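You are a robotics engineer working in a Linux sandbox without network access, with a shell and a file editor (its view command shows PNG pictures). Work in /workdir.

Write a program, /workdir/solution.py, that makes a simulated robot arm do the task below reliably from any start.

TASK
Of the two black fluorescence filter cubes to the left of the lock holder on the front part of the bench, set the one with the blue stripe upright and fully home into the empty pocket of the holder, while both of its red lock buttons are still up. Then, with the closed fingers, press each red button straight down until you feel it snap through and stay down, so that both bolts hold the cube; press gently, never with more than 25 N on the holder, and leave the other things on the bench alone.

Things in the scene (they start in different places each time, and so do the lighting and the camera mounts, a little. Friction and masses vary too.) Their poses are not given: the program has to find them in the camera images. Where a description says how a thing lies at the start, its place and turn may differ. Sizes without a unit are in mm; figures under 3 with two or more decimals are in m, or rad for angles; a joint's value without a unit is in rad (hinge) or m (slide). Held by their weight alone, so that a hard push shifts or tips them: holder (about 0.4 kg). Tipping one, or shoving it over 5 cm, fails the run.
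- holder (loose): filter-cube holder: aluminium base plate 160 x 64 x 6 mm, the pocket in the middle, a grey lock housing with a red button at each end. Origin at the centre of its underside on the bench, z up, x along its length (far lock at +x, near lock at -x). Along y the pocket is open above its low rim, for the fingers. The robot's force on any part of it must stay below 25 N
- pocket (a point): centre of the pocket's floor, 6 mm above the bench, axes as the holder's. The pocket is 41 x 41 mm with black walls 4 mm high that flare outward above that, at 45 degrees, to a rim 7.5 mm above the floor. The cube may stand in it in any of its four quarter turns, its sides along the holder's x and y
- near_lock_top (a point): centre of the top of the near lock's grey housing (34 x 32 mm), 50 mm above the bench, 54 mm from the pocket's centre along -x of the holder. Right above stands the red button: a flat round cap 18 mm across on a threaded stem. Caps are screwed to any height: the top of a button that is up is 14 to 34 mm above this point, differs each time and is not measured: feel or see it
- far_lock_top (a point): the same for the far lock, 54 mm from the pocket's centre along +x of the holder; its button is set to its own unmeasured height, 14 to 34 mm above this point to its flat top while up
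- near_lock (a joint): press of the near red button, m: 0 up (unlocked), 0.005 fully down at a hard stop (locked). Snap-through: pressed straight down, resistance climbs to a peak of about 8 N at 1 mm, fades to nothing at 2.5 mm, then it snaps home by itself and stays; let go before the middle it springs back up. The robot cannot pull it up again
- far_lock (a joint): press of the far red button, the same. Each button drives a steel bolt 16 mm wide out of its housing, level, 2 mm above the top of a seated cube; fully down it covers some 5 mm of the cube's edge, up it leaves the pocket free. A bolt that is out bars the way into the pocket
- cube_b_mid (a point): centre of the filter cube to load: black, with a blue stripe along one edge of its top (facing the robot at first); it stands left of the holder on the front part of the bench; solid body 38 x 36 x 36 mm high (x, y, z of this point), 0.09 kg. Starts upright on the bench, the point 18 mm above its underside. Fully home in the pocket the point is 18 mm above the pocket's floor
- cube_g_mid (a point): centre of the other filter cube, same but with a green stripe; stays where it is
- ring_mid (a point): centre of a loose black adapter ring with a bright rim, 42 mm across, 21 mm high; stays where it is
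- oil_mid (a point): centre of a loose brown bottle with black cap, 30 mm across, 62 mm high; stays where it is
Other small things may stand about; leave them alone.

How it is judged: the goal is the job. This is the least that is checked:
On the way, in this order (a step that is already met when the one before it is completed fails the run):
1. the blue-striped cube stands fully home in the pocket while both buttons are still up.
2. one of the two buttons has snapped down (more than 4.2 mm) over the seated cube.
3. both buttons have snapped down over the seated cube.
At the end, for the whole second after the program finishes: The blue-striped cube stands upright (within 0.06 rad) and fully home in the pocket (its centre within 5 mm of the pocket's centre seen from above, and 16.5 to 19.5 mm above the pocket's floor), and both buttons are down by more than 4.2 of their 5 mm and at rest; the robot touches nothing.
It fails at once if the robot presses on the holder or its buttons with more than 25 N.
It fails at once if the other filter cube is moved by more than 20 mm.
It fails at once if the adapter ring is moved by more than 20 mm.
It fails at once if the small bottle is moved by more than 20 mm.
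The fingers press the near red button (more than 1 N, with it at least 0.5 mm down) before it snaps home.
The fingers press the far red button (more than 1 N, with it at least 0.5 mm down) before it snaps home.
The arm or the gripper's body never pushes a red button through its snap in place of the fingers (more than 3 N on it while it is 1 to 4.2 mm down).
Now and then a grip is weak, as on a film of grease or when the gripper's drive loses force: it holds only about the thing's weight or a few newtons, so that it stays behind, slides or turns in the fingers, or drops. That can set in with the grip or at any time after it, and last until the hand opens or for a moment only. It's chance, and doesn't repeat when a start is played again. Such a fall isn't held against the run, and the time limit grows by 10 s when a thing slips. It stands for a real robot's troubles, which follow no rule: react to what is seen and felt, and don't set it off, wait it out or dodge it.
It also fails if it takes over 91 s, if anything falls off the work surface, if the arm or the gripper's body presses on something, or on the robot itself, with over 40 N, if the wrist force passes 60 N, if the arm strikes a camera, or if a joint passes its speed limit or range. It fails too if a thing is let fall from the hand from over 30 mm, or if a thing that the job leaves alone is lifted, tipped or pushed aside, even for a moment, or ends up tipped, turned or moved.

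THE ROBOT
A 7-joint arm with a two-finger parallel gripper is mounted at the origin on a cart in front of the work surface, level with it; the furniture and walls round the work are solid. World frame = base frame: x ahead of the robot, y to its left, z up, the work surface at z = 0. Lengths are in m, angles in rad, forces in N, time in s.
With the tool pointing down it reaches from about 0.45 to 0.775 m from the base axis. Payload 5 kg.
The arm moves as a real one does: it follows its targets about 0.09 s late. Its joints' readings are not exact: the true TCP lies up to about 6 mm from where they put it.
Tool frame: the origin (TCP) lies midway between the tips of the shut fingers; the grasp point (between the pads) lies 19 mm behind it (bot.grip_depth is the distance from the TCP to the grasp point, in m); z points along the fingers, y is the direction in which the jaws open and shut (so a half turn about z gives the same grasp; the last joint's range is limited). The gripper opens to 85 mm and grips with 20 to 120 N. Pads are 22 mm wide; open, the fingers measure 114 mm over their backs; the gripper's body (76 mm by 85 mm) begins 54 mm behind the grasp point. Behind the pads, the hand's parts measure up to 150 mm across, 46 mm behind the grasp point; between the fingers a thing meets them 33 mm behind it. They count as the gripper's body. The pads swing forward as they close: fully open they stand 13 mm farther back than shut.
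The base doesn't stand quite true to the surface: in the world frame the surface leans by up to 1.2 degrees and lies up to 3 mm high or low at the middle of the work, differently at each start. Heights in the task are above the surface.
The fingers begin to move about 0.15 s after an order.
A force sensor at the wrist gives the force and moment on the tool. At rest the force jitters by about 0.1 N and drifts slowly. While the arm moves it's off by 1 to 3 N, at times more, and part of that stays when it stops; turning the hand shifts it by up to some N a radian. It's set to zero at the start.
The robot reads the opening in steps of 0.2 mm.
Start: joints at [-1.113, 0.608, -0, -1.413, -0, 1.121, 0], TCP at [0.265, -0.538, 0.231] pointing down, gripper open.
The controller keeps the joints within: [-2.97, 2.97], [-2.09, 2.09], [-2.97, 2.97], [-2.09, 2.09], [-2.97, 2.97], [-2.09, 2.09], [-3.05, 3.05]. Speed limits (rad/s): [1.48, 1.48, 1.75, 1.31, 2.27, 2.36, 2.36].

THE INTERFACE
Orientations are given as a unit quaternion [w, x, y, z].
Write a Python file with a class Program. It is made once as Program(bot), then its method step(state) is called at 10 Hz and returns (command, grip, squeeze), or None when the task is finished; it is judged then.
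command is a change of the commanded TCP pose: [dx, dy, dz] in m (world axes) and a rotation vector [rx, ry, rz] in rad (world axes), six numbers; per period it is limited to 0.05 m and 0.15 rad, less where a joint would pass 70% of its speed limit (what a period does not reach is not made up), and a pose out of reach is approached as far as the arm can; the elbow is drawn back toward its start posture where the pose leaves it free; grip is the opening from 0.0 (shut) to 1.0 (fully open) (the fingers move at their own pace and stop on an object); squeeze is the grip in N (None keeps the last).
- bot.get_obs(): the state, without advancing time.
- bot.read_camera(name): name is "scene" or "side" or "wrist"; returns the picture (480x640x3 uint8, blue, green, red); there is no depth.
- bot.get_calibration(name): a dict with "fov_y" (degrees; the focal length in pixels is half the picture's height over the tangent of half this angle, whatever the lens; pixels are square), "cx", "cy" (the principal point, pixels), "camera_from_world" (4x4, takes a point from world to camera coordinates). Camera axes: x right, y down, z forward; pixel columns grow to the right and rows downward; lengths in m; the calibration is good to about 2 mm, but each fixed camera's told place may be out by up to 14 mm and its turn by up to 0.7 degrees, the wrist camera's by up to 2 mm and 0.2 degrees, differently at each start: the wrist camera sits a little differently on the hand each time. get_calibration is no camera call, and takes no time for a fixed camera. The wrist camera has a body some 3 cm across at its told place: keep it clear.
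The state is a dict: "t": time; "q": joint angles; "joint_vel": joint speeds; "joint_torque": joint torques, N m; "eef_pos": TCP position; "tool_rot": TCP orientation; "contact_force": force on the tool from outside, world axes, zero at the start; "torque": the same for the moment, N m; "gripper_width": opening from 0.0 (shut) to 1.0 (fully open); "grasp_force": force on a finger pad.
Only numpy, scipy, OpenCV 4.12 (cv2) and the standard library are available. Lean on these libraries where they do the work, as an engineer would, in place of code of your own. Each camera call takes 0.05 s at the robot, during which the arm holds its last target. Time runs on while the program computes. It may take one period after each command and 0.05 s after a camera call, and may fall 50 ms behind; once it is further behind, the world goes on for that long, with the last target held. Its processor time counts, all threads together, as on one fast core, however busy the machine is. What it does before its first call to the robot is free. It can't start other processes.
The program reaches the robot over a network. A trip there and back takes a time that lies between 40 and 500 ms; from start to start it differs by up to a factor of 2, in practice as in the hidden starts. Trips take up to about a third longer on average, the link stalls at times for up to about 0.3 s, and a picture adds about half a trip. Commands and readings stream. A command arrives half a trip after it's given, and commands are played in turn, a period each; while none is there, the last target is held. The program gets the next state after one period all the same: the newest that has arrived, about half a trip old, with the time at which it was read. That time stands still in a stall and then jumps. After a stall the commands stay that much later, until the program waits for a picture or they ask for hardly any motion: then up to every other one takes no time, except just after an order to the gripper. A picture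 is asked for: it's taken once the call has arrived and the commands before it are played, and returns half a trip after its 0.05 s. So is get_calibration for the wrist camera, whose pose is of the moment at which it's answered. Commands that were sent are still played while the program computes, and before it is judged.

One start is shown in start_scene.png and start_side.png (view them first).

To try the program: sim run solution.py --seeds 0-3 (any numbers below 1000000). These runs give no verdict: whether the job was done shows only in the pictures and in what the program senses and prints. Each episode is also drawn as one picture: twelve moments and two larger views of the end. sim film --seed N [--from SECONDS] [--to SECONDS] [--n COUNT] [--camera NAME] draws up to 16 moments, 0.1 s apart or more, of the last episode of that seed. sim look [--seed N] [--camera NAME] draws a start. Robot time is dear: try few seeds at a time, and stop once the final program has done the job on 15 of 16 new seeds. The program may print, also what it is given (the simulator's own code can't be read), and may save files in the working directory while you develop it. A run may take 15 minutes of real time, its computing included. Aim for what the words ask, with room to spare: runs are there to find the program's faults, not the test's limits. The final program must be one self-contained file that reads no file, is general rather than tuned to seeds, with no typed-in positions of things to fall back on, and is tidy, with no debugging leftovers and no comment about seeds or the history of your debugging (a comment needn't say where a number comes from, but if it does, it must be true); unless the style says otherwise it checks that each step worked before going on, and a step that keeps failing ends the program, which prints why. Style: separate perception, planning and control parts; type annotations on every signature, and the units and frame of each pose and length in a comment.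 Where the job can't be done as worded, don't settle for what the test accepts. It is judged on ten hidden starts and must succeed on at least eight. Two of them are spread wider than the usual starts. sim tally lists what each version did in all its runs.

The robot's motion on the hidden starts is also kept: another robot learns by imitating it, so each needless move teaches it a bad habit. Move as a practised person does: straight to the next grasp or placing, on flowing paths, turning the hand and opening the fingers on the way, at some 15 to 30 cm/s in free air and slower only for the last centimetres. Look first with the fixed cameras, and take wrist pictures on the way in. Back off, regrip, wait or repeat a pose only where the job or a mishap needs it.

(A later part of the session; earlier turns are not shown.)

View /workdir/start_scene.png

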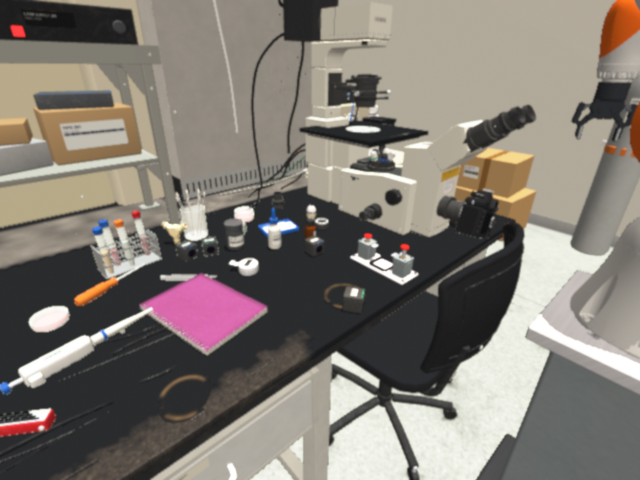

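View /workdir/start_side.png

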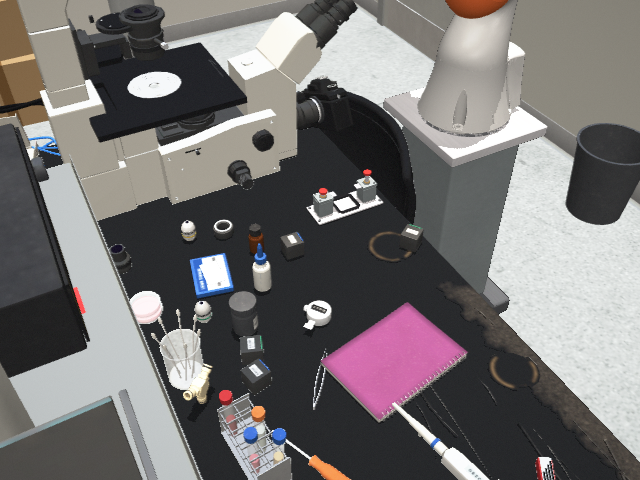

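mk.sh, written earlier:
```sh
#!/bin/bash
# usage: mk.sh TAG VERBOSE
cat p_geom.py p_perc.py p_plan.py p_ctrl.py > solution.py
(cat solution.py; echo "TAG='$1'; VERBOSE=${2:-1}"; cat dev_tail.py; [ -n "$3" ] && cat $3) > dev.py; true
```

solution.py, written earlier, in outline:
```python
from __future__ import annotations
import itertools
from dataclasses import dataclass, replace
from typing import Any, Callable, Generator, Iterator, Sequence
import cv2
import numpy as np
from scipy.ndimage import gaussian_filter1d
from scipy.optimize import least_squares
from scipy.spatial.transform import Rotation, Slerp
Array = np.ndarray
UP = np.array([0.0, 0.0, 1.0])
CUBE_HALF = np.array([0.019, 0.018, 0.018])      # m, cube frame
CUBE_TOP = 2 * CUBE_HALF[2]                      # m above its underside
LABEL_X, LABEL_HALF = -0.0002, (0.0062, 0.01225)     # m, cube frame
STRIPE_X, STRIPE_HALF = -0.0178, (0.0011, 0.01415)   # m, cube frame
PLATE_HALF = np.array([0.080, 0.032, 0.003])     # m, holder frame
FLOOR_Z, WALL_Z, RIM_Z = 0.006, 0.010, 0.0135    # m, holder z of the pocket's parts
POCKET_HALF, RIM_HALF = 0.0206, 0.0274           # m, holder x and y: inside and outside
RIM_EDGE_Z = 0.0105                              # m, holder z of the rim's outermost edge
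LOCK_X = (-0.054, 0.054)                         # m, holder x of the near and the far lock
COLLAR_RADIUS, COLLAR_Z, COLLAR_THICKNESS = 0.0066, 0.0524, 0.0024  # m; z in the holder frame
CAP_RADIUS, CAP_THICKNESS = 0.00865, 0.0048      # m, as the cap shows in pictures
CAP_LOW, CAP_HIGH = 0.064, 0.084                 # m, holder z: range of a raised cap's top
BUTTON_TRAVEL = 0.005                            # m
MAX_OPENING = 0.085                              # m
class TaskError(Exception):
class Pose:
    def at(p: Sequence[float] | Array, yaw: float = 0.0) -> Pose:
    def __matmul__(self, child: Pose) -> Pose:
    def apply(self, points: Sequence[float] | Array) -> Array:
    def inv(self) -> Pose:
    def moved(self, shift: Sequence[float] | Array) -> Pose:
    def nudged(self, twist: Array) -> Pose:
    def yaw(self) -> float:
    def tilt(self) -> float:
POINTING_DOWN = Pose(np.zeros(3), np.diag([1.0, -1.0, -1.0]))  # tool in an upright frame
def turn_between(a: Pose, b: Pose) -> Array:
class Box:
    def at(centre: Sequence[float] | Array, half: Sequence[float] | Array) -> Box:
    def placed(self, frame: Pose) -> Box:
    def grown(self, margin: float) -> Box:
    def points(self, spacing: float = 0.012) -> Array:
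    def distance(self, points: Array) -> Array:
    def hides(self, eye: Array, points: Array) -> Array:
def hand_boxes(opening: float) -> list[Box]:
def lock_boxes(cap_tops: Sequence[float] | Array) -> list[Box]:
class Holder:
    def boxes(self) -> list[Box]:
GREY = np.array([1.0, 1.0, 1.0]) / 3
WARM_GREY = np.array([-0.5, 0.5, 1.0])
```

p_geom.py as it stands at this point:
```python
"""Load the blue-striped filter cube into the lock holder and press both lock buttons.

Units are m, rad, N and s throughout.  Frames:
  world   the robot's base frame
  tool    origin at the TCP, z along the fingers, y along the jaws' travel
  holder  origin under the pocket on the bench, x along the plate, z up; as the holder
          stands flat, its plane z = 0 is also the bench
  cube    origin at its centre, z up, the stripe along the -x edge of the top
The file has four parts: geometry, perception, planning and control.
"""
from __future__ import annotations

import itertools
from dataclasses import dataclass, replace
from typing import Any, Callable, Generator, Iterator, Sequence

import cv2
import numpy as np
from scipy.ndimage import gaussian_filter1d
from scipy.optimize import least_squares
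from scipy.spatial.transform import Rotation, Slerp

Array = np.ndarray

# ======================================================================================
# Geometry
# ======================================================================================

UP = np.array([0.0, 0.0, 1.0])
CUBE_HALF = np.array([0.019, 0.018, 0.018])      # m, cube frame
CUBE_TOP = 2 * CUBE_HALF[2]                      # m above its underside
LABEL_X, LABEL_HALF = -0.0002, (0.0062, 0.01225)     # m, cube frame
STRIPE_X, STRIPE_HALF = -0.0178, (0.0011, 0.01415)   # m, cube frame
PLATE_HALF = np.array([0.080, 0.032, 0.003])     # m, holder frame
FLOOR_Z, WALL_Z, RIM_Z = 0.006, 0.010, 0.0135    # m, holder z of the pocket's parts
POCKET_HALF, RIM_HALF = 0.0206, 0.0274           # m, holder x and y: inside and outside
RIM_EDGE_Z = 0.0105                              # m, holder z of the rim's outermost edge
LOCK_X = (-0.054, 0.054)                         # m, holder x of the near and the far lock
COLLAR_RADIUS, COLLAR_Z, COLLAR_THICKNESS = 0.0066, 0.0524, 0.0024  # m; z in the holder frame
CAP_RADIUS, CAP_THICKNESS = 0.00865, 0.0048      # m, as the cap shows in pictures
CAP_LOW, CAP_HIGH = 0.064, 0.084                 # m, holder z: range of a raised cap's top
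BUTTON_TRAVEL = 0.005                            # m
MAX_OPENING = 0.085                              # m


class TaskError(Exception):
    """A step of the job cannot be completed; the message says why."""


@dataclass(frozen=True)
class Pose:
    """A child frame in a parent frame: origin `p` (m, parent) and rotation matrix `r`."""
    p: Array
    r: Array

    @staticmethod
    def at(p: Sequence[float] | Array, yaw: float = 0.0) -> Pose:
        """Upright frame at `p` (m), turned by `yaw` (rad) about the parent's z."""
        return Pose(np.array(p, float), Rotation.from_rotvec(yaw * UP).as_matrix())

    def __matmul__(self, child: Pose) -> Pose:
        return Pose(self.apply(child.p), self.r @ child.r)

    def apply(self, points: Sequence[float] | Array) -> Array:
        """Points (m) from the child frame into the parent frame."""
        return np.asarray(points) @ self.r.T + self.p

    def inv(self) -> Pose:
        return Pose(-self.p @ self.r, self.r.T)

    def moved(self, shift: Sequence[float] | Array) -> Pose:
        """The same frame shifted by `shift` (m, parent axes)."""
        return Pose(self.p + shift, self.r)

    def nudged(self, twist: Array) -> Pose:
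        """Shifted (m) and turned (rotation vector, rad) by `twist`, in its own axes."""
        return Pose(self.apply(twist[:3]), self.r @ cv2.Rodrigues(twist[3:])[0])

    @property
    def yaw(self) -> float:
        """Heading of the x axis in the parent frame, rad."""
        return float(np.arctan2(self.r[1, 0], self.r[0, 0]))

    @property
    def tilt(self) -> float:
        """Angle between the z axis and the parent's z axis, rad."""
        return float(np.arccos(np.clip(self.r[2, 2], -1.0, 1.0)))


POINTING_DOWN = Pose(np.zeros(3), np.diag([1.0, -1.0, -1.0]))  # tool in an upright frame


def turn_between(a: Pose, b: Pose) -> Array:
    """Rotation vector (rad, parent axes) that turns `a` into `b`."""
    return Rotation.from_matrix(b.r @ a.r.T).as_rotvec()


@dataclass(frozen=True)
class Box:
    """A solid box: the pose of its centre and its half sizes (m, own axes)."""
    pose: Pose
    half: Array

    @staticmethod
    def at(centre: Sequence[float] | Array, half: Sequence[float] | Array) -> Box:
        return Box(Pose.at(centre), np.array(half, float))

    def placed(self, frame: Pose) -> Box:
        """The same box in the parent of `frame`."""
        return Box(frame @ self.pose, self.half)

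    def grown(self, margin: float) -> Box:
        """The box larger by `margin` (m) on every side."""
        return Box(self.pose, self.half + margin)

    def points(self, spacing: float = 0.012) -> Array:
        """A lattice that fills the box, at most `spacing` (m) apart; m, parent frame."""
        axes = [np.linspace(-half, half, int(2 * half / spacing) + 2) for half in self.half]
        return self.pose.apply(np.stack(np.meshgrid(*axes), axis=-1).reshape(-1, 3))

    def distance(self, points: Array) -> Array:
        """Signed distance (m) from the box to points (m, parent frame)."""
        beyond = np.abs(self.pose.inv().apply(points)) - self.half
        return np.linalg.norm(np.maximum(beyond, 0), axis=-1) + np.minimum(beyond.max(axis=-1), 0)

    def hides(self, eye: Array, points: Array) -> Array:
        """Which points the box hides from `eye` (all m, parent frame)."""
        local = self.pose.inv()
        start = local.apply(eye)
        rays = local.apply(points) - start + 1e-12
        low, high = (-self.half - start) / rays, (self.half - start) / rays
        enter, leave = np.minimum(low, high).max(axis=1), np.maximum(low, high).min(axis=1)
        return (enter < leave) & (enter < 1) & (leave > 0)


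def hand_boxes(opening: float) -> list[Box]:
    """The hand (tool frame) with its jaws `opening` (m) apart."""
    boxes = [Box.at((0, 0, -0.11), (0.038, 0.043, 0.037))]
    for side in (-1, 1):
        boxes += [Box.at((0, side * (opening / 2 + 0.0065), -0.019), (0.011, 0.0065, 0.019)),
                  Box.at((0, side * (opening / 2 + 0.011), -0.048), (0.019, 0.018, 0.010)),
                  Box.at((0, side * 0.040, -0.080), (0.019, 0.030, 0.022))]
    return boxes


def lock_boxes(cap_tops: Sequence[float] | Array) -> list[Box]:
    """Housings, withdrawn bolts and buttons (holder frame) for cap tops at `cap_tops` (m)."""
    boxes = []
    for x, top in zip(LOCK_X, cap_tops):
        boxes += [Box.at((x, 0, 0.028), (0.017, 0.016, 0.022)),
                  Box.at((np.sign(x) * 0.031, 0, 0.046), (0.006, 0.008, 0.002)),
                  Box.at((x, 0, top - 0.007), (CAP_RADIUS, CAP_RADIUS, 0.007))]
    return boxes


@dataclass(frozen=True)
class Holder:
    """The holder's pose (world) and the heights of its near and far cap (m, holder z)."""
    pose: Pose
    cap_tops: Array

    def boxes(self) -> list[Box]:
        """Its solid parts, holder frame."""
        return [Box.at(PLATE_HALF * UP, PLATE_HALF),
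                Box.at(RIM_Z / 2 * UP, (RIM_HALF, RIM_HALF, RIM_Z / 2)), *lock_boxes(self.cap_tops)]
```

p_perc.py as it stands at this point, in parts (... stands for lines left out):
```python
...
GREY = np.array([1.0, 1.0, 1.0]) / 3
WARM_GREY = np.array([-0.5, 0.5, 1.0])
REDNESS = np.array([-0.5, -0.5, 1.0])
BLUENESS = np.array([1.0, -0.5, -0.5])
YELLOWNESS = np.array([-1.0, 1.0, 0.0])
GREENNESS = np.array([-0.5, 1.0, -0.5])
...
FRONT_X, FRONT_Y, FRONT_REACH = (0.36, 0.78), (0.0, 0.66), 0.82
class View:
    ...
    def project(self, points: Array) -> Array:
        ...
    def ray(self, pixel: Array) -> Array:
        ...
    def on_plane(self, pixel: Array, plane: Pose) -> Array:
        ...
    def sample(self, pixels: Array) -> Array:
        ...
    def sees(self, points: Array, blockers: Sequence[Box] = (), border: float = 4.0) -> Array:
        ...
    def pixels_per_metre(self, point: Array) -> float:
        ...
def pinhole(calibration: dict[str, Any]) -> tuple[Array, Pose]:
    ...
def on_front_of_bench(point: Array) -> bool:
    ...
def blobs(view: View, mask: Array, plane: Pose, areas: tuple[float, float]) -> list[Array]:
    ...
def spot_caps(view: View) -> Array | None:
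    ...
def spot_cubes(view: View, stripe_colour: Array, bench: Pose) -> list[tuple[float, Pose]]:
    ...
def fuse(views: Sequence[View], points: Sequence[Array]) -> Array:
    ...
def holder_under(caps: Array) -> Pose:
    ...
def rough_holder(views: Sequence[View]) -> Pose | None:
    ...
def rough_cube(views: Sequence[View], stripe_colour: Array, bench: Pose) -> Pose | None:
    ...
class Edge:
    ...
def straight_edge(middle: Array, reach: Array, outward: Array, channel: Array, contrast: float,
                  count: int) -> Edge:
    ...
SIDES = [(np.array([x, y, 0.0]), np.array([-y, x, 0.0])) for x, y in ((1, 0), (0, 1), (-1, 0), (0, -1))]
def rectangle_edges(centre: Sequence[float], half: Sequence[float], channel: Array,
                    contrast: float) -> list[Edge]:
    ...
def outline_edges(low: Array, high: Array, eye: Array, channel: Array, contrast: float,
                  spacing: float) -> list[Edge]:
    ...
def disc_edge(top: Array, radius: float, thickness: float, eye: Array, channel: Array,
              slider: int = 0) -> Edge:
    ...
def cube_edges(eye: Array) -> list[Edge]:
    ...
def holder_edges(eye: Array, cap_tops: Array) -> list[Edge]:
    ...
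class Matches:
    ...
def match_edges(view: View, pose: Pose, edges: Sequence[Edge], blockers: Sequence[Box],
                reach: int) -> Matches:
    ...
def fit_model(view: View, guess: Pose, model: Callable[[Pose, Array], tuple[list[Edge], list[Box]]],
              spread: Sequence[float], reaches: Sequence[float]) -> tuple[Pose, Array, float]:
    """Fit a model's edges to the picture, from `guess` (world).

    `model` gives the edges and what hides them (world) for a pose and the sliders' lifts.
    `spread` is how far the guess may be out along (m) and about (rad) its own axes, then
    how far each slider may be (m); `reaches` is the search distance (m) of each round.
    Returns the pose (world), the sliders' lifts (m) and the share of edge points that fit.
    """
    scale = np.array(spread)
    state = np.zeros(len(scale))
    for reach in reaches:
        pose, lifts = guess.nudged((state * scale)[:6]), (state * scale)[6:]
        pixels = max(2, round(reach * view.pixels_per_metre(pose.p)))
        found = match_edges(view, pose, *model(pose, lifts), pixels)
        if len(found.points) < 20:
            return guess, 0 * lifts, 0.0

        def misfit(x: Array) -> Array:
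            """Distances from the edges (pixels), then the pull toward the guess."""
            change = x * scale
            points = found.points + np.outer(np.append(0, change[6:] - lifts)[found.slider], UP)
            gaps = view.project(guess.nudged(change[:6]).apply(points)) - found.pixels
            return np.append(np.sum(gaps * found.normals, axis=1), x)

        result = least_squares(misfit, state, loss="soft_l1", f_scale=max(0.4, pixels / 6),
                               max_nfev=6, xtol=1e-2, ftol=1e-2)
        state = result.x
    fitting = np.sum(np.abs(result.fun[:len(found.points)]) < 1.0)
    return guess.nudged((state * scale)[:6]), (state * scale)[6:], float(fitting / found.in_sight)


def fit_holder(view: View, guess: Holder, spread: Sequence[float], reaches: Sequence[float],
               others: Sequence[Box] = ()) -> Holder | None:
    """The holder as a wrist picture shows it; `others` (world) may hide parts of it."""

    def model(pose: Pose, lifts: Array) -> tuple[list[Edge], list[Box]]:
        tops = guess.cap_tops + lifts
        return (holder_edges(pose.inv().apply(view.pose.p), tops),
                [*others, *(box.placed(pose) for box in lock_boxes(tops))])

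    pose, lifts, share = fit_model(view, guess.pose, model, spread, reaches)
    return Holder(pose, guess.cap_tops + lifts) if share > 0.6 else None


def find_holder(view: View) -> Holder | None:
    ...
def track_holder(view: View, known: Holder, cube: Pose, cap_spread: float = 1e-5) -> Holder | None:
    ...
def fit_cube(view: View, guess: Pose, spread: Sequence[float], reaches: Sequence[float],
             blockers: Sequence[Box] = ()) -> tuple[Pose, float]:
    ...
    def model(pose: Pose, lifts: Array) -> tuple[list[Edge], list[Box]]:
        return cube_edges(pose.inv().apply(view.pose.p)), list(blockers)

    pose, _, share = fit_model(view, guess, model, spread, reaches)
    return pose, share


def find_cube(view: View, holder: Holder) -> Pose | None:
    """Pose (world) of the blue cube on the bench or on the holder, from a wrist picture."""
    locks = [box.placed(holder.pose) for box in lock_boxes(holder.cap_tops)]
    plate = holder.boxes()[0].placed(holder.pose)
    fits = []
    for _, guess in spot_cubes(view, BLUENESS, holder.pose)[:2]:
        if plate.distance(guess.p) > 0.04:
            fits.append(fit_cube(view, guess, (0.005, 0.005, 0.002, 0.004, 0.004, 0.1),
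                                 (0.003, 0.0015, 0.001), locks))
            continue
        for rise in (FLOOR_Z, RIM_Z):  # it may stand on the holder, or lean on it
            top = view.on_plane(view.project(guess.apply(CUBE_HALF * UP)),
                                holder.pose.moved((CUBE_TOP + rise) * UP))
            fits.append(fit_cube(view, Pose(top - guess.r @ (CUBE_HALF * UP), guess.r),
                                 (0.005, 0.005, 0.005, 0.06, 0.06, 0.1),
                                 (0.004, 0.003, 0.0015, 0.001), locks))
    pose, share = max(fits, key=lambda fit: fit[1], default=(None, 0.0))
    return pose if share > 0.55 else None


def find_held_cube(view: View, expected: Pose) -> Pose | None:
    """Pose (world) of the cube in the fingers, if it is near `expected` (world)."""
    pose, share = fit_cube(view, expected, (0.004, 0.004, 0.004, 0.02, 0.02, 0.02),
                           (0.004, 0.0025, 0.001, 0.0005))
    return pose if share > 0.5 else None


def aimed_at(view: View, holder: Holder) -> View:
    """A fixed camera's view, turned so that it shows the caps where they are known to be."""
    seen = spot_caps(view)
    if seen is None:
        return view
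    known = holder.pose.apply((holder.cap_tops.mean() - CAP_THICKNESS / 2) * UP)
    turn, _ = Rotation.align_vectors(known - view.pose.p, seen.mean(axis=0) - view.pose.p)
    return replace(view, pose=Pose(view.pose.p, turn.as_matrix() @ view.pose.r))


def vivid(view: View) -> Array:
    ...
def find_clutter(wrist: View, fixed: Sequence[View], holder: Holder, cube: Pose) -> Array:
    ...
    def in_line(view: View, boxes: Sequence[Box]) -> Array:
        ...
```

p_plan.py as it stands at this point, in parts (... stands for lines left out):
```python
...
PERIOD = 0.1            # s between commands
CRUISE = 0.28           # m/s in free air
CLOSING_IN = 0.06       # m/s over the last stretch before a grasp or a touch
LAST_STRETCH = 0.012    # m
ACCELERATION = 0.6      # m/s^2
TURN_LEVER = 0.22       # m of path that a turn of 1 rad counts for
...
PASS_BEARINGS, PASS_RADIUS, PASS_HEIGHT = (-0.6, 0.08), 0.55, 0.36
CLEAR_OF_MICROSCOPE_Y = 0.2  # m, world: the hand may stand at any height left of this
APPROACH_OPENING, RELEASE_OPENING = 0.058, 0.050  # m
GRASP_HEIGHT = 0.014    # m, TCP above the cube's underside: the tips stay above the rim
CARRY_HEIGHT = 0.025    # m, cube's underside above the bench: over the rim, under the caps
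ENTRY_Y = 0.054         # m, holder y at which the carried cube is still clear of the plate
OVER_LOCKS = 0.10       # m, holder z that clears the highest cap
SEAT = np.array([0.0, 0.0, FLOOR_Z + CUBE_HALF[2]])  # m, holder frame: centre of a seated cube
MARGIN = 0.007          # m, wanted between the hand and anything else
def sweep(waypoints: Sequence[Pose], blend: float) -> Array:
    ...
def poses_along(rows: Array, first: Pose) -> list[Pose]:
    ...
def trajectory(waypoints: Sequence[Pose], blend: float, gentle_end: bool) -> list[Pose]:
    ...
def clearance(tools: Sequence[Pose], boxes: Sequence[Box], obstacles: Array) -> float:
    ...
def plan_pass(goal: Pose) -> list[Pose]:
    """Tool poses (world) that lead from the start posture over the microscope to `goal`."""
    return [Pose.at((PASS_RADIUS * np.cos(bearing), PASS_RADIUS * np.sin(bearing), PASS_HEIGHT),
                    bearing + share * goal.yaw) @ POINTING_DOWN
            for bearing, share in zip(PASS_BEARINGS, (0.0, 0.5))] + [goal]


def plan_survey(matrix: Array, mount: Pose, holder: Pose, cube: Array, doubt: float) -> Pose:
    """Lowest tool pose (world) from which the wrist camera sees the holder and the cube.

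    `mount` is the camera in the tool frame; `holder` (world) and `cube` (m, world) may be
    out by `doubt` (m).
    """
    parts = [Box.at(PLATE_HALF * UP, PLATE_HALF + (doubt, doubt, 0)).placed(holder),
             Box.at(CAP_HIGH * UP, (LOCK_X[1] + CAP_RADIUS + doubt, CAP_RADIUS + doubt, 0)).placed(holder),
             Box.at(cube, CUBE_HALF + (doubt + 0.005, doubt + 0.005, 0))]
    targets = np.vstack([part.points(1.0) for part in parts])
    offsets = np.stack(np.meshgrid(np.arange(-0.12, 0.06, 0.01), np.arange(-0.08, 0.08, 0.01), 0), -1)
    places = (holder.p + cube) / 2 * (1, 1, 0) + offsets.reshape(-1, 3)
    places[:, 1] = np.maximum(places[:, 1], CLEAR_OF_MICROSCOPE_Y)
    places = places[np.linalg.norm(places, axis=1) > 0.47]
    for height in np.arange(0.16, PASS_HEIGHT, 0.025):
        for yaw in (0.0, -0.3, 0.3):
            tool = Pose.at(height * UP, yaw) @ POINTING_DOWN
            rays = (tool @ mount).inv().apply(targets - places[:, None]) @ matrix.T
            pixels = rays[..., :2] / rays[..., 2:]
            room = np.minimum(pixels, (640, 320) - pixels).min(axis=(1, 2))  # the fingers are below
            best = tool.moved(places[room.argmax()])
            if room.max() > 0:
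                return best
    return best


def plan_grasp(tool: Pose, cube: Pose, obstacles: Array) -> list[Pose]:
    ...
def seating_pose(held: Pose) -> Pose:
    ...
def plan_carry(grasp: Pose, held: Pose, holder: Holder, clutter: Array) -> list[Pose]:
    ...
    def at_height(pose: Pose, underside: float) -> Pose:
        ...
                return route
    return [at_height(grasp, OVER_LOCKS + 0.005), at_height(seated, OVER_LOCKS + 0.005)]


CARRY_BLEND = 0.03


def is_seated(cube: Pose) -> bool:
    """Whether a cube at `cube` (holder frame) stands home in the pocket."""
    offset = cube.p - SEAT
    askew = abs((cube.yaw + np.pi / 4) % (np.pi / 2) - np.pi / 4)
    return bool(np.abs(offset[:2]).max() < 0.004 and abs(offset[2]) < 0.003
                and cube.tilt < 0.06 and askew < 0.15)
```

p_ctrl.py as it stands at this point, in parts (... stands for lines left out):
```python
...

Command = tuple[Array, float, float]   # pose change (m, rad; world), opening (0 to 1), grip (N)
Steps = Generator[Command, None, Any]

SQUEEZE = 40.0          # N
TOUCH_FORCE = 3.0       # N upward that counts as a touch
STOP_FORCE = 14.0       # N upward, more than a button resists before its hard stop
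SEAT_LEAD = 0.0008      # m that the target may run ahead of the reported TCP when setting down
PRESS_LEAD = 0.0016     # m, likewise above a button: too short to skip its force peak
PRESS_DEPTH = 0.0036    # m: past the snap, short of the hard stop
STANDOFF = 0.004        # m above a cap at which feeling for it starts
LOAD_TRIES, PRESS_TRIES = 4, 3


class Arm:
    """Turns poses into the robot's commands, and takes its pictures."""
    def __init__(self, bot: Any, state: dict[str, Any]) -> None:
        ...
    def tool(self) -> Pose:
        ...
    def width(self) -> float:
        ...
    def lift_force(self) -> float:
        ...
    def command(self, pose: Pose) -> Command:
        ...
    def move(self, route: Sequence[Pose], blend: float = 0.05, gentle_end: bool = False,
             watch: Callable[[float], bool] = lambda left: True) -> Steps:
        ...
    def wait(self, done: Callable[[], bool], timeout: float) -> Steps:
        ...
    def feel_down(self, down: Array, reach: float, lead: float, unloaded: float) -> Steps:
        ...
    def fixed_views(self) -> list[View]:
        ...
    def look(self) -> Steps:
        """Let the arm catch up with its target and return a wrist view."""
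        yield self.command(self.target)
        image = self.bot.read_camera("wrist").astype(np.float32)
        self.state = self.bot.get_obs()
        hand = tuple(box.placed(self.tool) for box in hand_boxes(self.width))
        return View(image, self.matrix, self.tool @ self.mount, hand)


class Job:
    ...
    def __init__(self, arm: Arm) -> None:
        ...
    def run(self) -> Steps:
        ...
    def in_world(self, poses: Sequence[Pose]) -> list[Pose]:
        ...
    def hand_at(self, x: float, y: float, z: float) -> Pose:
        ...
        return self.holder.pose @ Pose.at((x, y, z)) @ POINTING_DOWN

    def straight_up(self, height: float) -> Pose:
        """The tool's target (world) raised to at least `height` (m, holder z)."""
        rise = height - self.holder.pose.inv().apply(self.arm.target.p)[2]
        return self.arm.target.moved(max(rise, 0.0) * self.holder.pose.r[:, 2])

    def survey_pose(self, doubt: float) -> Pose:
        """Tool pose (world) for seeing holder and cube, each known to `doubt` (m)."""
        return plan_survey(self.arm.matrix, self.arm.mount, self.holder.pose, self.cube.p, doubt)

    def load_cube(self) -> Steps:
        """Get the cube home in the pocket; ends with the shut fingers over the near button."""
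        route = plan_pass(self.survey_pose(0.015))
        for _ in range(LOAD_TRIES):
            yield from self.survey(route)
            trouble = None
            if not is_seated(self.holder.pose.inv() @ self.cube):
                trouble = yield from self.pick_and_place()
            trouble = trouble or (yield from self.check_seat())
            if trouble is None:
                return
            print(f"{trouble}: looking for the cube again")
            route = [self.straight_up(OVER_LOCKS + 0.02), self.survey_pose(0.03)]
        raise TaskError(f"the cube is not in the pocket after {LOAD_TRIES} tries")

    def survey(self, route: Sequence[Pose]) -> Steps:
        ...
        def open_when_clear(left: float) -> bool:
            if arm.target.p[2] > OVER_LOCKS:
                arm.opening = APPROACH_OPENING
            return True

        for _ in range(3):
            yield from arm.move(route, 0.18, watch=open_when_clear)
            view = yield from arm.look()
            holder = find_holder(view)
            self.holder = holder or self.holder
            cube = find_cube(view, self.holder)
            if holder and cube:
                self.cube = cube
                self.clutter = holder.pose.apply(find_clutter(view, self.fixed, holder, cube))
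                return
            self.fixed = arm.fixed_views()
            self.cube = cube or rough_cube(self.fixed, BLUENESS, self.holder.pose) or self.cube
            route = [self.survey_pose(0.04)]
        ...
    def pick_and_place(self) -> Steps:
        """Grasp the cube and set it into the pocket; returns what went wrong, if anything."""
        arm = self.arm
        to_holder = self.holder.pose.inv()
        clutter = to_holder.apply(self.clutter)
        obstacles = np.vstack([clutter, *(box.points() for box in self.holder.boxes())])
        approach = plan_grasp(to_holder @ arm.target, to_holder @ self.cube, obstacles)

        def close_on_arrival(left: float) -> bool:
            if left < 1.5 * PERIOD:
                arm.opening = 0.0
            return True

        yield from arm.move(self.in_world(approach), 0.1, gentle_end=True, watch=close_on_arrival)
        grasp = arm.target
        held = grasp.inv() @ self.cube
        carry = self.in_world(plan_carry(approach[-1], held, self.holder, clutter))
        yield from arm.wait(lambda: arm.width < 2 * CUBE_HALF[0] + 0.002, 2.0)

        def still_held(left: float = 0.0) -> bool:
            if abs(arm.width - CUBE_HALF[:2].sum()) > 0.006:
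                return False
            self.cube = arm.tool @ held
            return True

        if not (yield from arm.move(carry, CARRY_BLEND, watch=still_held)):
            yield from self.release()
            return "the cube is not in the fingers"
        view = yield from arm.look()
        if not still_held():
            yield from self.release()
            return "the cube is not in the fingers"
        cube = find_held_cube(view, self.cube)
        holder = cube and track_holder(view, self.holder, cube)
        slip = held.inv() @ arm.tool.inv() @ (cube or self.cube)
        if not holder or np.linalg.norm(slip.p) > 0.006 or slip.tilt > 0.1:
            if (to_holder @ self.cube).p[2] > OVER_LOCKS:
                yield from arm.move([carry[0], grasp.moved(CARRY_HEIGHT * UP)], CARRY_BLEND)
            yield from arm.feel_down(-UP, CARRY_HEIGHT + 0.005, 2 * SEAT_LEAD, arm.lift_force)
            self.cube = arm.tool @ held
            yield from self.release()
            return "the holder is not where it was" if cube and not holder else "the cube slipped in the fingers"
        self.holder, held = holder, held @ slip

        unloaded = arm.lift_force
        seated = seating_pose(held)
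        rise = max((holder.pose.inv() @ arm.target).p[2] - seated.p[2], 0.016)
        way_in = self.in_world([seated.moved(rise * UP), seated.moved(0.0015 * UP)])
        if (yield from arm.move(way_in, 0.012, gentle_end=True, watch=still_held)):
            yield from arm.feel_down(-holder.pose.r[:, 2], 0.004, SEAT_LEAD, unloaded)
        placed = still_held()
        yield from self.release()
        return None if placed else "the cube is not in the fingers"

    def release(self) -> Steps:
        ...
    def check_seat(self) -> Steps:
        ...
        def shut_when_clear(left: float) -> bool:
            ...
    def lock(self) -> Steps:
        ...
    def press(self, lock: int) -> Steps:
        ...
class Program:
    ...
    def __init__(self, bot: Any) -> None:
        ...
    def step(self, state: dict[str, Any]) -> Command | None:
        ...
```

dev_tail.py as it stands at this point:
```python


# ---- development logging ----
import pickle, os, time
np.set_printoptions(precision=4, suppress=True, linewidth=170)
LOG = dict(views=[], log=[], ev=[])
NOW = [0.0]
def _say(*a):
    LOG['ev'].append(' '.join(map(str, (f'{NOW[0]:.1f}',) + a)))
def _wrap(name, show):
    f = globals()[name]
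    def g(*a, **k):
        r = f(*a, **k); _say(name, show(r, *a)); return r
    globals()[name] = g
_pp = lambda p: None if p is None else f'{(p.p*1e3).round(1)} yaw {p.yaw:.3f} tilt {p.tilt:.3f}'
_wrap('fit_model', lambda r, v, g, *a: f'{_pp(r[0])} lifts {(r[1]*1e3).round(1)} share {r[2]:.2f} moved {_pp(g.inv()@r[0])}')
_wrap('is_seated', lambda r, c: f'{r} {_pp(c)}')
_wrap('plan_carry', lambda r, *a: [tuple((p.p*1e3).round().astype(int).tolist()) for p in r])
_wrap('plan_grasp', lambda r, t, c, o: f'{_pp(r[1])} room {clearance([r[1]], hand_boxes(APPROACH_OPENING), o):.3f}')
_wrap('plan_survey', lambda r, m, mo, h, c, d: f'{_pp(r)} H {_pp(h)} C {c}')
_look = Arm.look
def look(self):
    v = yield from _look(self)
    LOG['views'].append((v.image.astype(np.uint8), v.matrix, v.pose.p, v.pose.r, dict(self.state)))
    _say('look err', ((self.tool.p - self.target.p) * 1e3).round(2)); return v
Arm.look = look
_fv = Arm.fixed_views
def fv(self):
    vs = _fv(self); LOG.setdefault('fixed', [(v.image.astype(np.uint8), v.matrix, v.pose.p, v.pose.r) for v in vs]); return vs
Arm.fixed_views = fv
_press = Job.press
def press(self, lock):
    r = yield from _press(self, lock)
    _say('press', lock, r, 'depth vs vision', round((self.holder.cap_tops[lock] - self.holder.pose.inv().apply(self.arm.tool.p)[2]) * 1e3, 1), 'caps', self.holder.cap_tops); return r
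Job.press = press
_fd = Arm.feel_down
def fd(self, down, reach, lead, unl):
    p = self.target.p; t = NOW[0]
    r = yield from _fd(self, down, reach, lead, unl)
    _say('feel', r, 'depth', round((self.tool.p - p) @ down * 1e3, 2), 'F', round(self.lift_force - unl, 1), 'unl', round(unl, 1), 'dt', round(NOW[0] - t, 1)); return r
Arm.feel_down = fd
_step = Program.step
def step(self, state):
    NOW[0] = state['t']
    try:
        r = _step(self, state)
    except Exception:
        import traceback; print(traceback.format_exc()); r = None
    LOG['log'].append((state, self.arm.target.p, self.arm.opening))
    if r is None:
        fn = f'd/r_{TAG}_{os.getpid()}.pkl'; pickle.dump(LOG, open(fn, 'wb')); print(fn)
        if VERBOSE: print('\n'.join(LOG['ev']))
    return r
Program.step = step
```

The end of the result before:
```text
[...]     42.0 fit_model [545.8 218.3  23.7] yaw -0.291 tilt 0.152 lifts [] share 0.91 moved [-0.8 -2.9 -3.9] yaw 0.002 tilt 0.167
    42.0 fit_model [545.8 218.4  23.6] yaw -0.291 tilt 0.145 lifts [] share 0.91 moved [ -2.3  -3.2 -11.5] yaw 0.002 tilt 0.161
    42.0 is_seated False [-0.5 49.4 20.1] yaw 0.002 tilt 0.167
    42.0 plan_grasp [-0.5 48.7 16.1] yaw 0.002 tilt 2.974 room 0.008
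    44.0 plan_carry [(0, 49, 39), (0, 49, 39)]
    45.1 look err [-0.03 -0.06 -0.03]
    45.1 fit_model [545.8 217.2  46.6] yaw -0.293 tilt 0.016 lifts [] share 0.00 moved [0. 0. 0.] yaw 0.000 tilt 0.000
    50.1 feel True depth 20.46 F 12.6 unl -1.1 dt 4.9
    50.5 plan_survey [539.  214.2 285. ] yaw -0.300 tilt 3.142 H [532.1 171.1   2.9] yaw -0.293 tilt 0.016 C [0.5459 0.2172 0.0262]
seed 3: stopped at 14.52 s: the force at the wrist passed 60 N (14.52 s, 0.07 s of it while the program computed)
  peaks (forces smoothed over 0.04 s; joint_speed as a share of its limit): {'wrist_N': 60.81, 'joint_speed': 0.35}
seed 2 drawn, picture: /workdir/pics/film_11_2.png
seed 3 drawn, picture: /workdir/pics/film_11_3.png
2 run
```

```bash
cd /workdir; cat > u.py <<'E'
from solution import *
import pickle,glob,sys
np.set_printoptions(precision=4,suppress=True,linewidth=170)
def TP(st): return Pose(st['eef_pos'],Rotation.from_quat(st['tool_rot'],scalar_first=True).as_matrix())
def views(L): return [View(im.astype(np.float32),m,Pose(p,r),tuple(b.placed(TP(st)) for b in hand_boxes(st['gripper_width']*.085))) for im,m,p,r,st in L['views']]
def trace(L,a,b):
    for st,p,o in L['log']:
        if a<=st['t']<=b: print('%.2f z %.2f cmd %.2f'%(st['t'],st['eef_pos'][2]*1e3,p[2]*1e3),st['contact_force'].round(1),'w %.1f o %.0f g %.1f'%(st['gripper_width']*85,o*1e3,st['grasp_force']))
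gam=lambda im:(255*(im/255.)**.6).astype(np.uint8)
E
python3 - <<'E'
from u import *
L=pickle.load(open('d/r_a_1481.pkl','rb'));vs=views(L)
cv2.imwrite('d/a.png',np.vstack([np.hstack([gam(v.image) for v in vs[i:i+3]]) for i in(0,3)]))
trace(L,6.2,8.6);trace(L,13.8,15.6);trace(L,27,28.2)
E
```

View /workdir/d/a.png

```text
6.24 z 88.78 cmd 31.65 [ 0.1 -0.3 -0.4] w 57.9 o 58 g 0.0
6.34 z 67.60 cmd 25.40 [ 0.3  1.3 -1. ] w 57.9 o 58 g 0.0
6.44 z 49.62 cmd 19.66 [ 0.7  0.4 -0.8] w 57.9 o 58 g 0.0
6.54 z 36.55 cmd 16.87 [ 1.2 -0.2 -0.9] w 57.9 o 0 g 0.0
6.64 z 28.19 cmd 16.87 [-0.3 -0.1 -0.5] w 57.9 o 0 g 0.0
6.74 z 22.18 cmd 16.87 [ 0.9  0.  -0.5] w 57.9 o 0 g 0.0
6.84 z 18.16 cmd 16.87 [ 0.4  0.  -0.3] w 57.9 o 0 g 0.0
6.94 z 16.91 cmd 16.87 [ 0.   0.2 -0.1] w 47.3 o 0 g 0.0
7.04 z 17.05 cmd 19.70 [3.  1.  1.8] w 35.1 o 0 g 40.2
7.14 z 17.04 cmd 28.10 [ 0.1 -0.1  4.5] w 35.1 o 0 g 40.9
7.24 z 17.05 cmd 36.31 [ 0.1 -0.2  3.9] w 35.1 o 0 g 40.9
7.34 z 18.31 cmd 41.51 [-0.5  0.3 -2.1] w 35.1 o 0 g 40.2
7.44 z 23.83 cmd 43.23 [ 0.1 -0.5 -1.5] w 35.1 o 0 g 40.2
7.54 z 31.94 cmd 43.07 [ 0.2  0.1 -1.1] w 35.1 o 0 g 40.2
7.64 z 38.66 cmd 42.88 [ 0.7  0.  -0.6] w 35.1 o 0 g 40.2
7.74 z 42.17 cmd 42.68 [ 0.5  0.1 -1. ] w 35.1 o 0 g 40.2
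7.84 z 43.02 cmd 42.50 [-0.6 -1.1 -1.8] w 35.1 o 0 g 40.2
7.94 z 42.89 cmd 42.36 [-0.3 -0.1 -1.2] w 35.1 o 0 g 40.2
8.04 z 42.70 cmd 42.26 [-0.2  0.9 -0.8] w 35.1 o 0 g 40.2
8.14 z 42.52 cmd 42.20 [-0.4 -0.2 -0.6] w 35.1 o 0 g 40.2
8.24 z 42.38 cmd 42.18 [-0.4  0.2 -1.4] w 35.1 o 0 g 40.2
8.34 z 42.28 cmd 42.18 [-0.6 -0.1 -0.8] w 35.1 o 0 g 40.2
8.44 z 42.21 cmd 41.38 [ 0.5 -0.8 -1.2] w 35.1 o 0 g 40.2
13.85 z 18.99 cmd 17.39 [ 0.2 -0.4 -1.1] w 35.1 o 0 g 40.2
13.95 z 18.53 cmd 16.93 [ 0.2  0.  -1.3] w 35.1 o 0 g 40.2
14.05 z 18.06 cmd 16.46 [ 0.5  0.2 -1. ] w 35.1 o 0 g 40.2
14.15 z 17.60 cmd 16.00 [ 0.3  0.1 -1.1] w 35.1 o 0 g 40.2
14.25 z 17.13 cmd 15.53 [ 0.5  0.1 -1.2] w 35.1 o 0 g 40.2
14.35 z 16.67 cmd 15.07 [ 0.   0.1 -1. ] w 35.1 o 0 g 40.2
14.45 z 16.20 cmd 14.60 [ 0.3  0.2 -1.2] w 35.1 o 0 g 40.2
14.55 z 15.74 cmd 14.14 [-0.   0.2 -1.3] w 35.1 o 0 g 40.2
14.65 z 15.56 cmd 14.14 [-3.  -1.8 17.2] w 35.1 o 50 g 42.4
14.75 z 15.47 cmd 14.14 [-6.1 -3.2 31.7] w 35.1 o 50 g 44.2
14.85 z 15.38 cmd 14.14 [-10.1  -4.5  46.5] w 35.1 o 50 g 46.0
14.95 z 15.37 cmd 14.14 [-10.5  -4.5  48.6] w 35.1 o 50 g 46.3
15.05 z 14.44 cmd 16.95 [-0.1  0.3 -0.2] w 44.7 o 50 g 0.0
15.15 z 14.16 cmd 25.34 [-0.4  0.4  0.3] w 50.0 o 50 g 0.0
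15.25 z 14.15 cmd 39.34 [-0.1  0.3 -0.4] w 50.0 o 50 g 0.0
15.35 z 15.60 cmd 58.94 [-0.1  0.5 -0.7] w 50.0 o 50 g 0.0
15.45 z 21.18 cmd 84.02 [ 0.1 -0.2 -0.3] w 50.0 o 50 g 0.0
15.55 z 32.27 cmd 110.98 [ 0.2  0.3 -0.8] w 50.0 o 50 g 0.0
27.06 z 18.99 cmd 17.39 [ 0.1  0.6 -0.9] w 36.9 o 0 g 40.3
27.16 z 18.53 cmd 16.93 [ 0.3  0.7 -0.9] w 36.9 o 0 g 40.3
27.26 z 18.07 cmd 16.47 [-0.1  0.9 -0.7] w 36.9 o 0 g 40.3
27.36 z 17.62 cmd 16.02 [ 0.1  1.  -1.2] w 36.9 o 0 g 40.3
27.46 z 17.16 cmd 15.56 [-0.   0.4 -0.9] w 36.9 o 0 g 40.3
27.56 z 16.88 cmd 15.56 [-1.7 -1.5 11.9] w 37.1 o 50 g 41.9
27.66 z 16.77 cmd 15.56 [-5.8 -2.8 28.3] w 37.1 o 50 g 43.7
27.76 z 16.67 cmd 15.56 [-10.4  -4.6  44.2] w 37.1 o 50 g 45.7
27.86 z 16.65 cmd 15.56 [-11.3  -5.1  46.8] w 37.1 o 50 g 46.1
27.96 z 15.82 cmd 18.35 [ 0.1  0.1 -0.4] w 46.5 o 50 g 0.0
28.06 z 15.58 cmd 26.67 [ 0.1  0.1 -0.2] w 50.0 o 50 g 0.0
28.16 z 15.57 cmd 40.55 [ 0.2 -0.  -0.6] w 50.0 o 50 g 0.0
```

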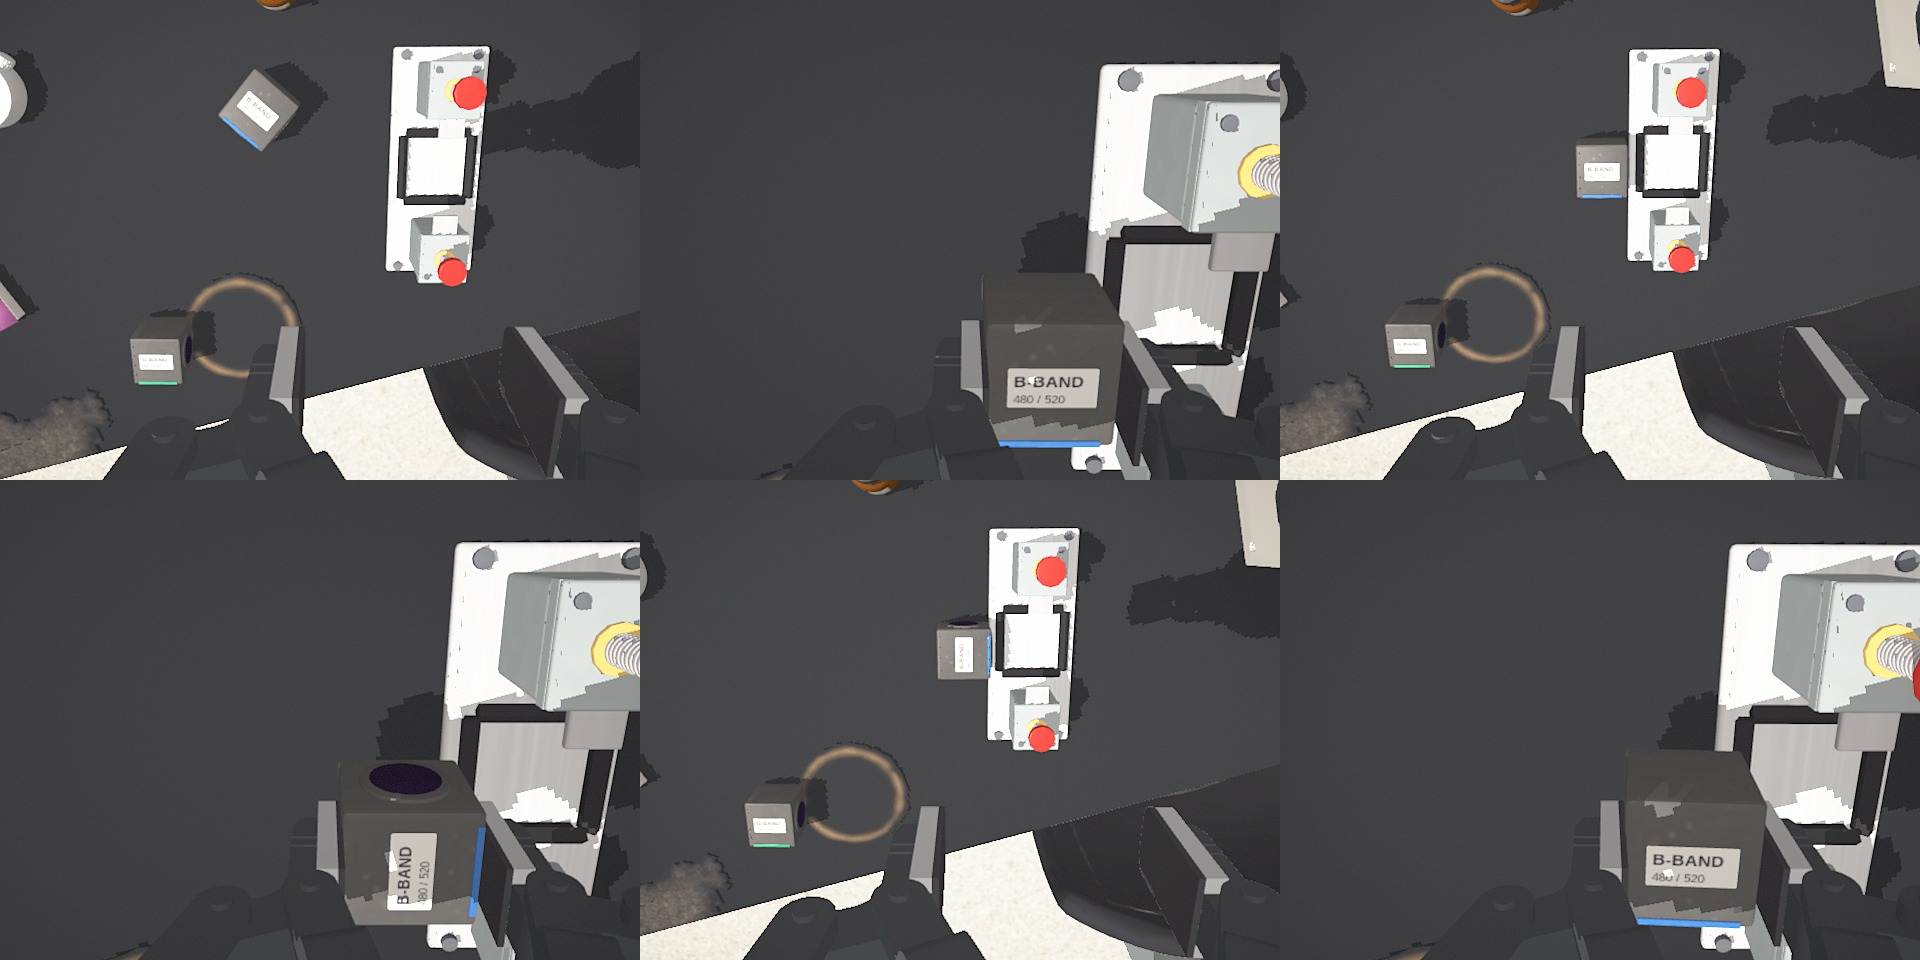

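```bash
cd /workdir; python3 - <<'E'
s=open('p_geom.py').read()
a=s.index('def hand_boxes');b=s.index('def lock_boxes')
s=s[:a]+'''def finger_boxes(opening: float) -> list[Box]:
    """Pads and outer finger links (tool frame) with the jaws `opening` (m) apart."""
    return [box for side in (-1, 1) for box in (
        Box.at((0, side * (opening / 2 + 0.0065), -0.019), (0.011, 0.0065, 0.019)),
        Box.at((0, side * (opening / 2 + 0.013), -0.048), (0.019, 0.016, 0.010)))]


def hand_boxes(opening: float) -> list[Box]:
    """Fingers, knuckles and body (tool frame) with the jaws `opening` (m) apart."""
    return [*finger_boxes(opening), Box.at((0, 0, -0.080), (0.019, 0.070, 0.022)),
            Box.at((0, 0, -0.11), (0.038, 0.043, 0.037))]


'''+s[b:]
open('p_geom.py','w').write(s)

s=open('p_perc.py').read()
s=s.replace('''    fitting = np.sum(np.abs(result.fun[:len(found.points)]) < 1.0)
''','''    fitting = np.sum(1 / (1 + (result.fun[:len(found.points)] / 0.6) ** 2))
''')
s=s.replace('if share > 0.6 else','if share > 0.5 else')
a=s.index('def find_cube');b=s.index('def aimed_at')
s=s[:a]+'''def raised_along_ray(view: View, cube: Pose, rise: float) -> Pose:
    """The cube pose (world) that looks the same but has its top `rise` (m) higher."""
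    top = cube.apply(CUBE_HALF * UP)
    ray = top - view.pose.p
    return cube.moved(ray * rise / ray[2])


def find_cube(view: View, holder: Holder) -> Pose | None:
    """Pose (world) of the blue cube on the bench or on the holder, from a wrist picture."""
    locks = [box.placed(holder.pose) for box in lock_boxes(holder.cap_tops)]
    plate = holder.boxes()[0].placed(holder.pose)
    fits = []
    for _, guess in spot_cubes(view, BLUENESS, holder.pose)[:2]:
        centre = holder.pose.inv().apply(guess.p)
        rise = FLOOR_Z if np.abs(centre[:2]).max() < POCKET_HALF else 0.0
        fits.append(fit_cube(view, raised_along_ray(view, guess, rise),
                             (0.005, 0.005, 0.001, 0.003, 0.003, 0.1), (0.003, 0.0015, 0.001), locks))
        if plate.distance(guess.p) < 0.035:  # it may lean on the plate or the rim
            leaning, share = fit_cube(view, raised_along_ray(view, guess, rise + 0.004),
                                      (0.005, 0.005, 0.003, 0.1, 0.1, 0.1),
                                      (0.005, 0.004, 0.0025, 0.0015, 0.001), locks)
            fits.append((leaning, share - 0.05))
    pose, share = max(fits, key=lambda fit: fit[1], default=(None, 0.0))
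    return pose if share > 0.45 else None


def find_held_cube(view: View, expected: Pose, holder: Holder) -> Pose | None:
    """Pose (world) of the cube in the fingers, which may have slid from `expected` (world)."""
    pose, share = fit_cube(view, expected, (0.004, 0.004, 0.004, 0.02, 0.02, 0.02),
                           (0.004, 0.0025, 0.001, 0.0005))
    if share > 0.6:
        return pose
    fits = [(pose, share)]
    level = Pose(expected.p - (CUBE_HALF[2] + 0.008) * UP, holder.pose.r)
    for _, guess in spot_cubes(view, BLUENESS, level)[:1]:
        fits.append(fit_cube(view, guess, (0.008, 0.008, 0.008, 0.15, 0.15, 0.1),
                             (0.005, 0.004, 0.0025, 0.001, 0.0005)))
    pose, share = max(fits, key=lambda fit: fit[1])
    return pose if share > 0.45 else None


'''+s[b:]
open('p_perc.py','w').write(s)

s=open('p_plan.py').read()
s=s.replace('cube: Array, doubt: float) -> Pose:','cube: Array,\n                holder_doubt: float, cube_doubt: float) -> Pose:')
s=s.replace('''`holder` (world) and `cube` (m, world) may be
    out by `doubt` (m).''','''`holder` (world) and `cube` (m, world) may be
    out by their doubts (m).''')
a=s.index('    parts = [Box.at(PLATE');b=s.index('    targets = np')
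s=s[:a]+'''    flat = np.array([1.0, 1.0, 0.0])
    parts = [Box.at(PLATE_HALF * UP, PLATE_HALF + holder_doubt * flat).placed(holder),
             Box.at(CAP_HIGH * UP, (LOCK_X[1], 0, 0) + (CAP_RADIUS + holder_doubt) * flat).placed(holder),
             Box.at(cube, CUBE_HALF + cube_doubt * flat)]
'''+s[b:]
s=s.replace('/ 2 * (1, 1, 0) + offsets','/ 2 * flat + offsets')
open('p_plan.py','w').write(s)

s=open('p_ctrl.py').read()
s=s.replace('for box in hand_boxes(self.width))','for box in finger_boxes(self.width))')
s=s.replace('SEAT_LEAD = 0.0008 ','SEAT_LEAD = 0.0004 ').replace('PRESS_DEPTH = 0.0036','PRESS_DEPTH = 0.0034')
s=s.replace('''survey_pose(self, doubt: float) -> Pose:
        """Tool pose (world) for seeing holder and cube, each known to `doubt` (m)."""
        return plan_survey(self.arm.matrix, self.arm.mount, self.holder.pose, self.cube.p, doubt)''','''survey_pose(self, holder_doubt: float, cube_doubt: float) -> Pose:
        """Tool pose (world) for seeing holder and cube, each known to within its doubt (m)."""
        return plan_survey(self.arm.matrix, self.arm.mount, self.holder.pose, self.cube.p,
                           holder_doubt, cube_doubt)''')
s=s.replace('survey_pose(0.015)','survey_pose(0.015, 0.025)').replace('survey_pose(0.03)','survey_pose(0.005, 0.04)').replace('survey_pose(0.04)','survey_pose(0.035, 0.045)')
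s=s.replace('find_held_cube(view, self.cube)','find_held_cube(view, self.cube, self.holder)')
s=s.replace('''            yield from arm.feel_down(-UP, CARRY_HEIGHT + 0.005, 2 * SEAT_LEAD, arm.lift_force)
            self.cube = arm.tool @ held
''','''            self.cube = arm.target @ held @ slip
            if cube:
                gap = height_above_support(to_holder @ self.cube)
                yield from arm.move([arm.target.moved(-max(gap - 0.003, 0) * UP)], gentle_end=True)
''')
open('p_ctrl.py','w').write(s)
s=open('p_plan.py').read()
s=s.replace('def is_seated','''def height_above_support(cube: Pose) -> float:
    """How far (m) a cube at `cube` (holder frame) can sink before it may touch something."""
    points = Box(cube, CUBE_HALF).points(0.006)
    over_plate = np.all(np.abs(points[:, :2]) < PLATE_HALF[:2] + 0.002, axis=1)
    over_rim = np.all(np.abs(points[:, :2]) < RIM_HALF + 0.003, axis=1)
    return float(np.min(points[:, 2] - np.select([over_rim, over_plate], [RIM_Z, FLOOR_Z], 0.0)))


def is_seated''')
open('p_plan.py','w').write(s)
E
sed -i 's/lambda r, m, mo, h, c, d:/lambda r, m, mo, h, c, *d:/' dev_tail.py; sed -i 's/for b in hand_boxes(st/for b in finger_boxes(st/' u.py; ./mk.sh b
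python3 - <<'E'
from u import *
import solution as S
L=pickle.load(open('d/r_a_1481.pkl','rb'));vs=views(L)
f=S.fit_model
def g(*a):
    r=f(*a);print('      share %.2f'%r[2]);return r
S.fit_model=g
pp=lambda p:(p.p*1e3,round(p.yaw,3),round(p.tilt,3))
for i in(0,2,4,6):
    H=find_holder(vs[i]);C=find_cube(vs[i],H);print(i,pp(H.pose),pp(H.pose.inv()@C))
    T=TP(L['views'][i+1][4]);y={0:0,2:np.pi/2,4:0,6:0}[i];ex=T@POINTING_DOWN@Pose.at((0,0,.004),y)
    for dz in(0,.012):
        c=find_held_cube(vs[i+1],ex.moved(dz*UP),H);print('  held',c and pp(ex.inv()@c))
    h=track_holder(vs[i+1],H,c);print('  holder',pp(H.pose.inv()@h.pose))
E
```

```text
      share 0.83
      share 0.85
0 (array([532.7541, 171.2879,   2.3085]), -0.294, 0.017) (array([ 41.4822, 120.0145,  17.0719]), -0.723, 0.0)
      share 0.62
  held (array([-1.666 , -0.2871,  0.834 ]), -0.004, 0.01)
      share 0.19
      share 0.62
  held (array([-1.6883, -0.2813,  0.8119]), -0.006, 0.012)
      share 0.76
  holder (array([ 0.5486,  0.7186, -0.2321]), 0.003, 0.0)
      share 0.83
      share 0.79
      share 0.80
2 (array([532.2866, 171.0718,   2.7088]), -0.293, 0.015) (array([-1.3891, 52.5413, 17.6318]), 0.0, 0.001)
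      share 0.68
  held (array([-0.7569,  4.05  , -1.085 ]), 0.001, 0.018)
      share 0.45
      share 0.68
  held (array([-0.8418,  4.0943, -1.1642]), 0.002, 0.022)
      share 0.73
  holder (array([ 1.1377,  1.1599, -0.4372]), 0.002, 0.001)
      share 0.81
      share 0.77
      share 0.79
4 (array([532.2562, 170.9797,   2.6851]), -0.292, 0.015) (array([-4.1163, 51.1874, 17.6143]), 1.565, 0.0)
      share 0.60
      share 0.60
  held (array([-0.1273, -0.715 ,  2.3146]), -0.011, 0.042)
      share 0.18
      share 0.60
  held (array([-0.1062, -0.7097,  2.3412]), -0.01, 0.042)
      share 0.76
  holder (array([ 0.5098,  1.6094, -0.5381]), -0.005, 0.001)
      share 0.79
      share 0.71
      share 0.78
6 (array([532.145 , 171.1491,   2.8954]), -0.293, 0.016) (array([-0.304 , 49.6175, 20.9385]), -0.003, 0.152)
      share 0.59
      share 0.62
  held (array([ 0.9053, -0.6161, -0.5114]), -0.001, 0.018)
      share 0.00
      share 0.58
  held (array([ 0.8767, -0.6062, -0.5706]), -0.007, 0.011)
      share 0.74
  holder (array([ 0.8889,  0.7114, -0.7476]), -0.0, 0.001)
```

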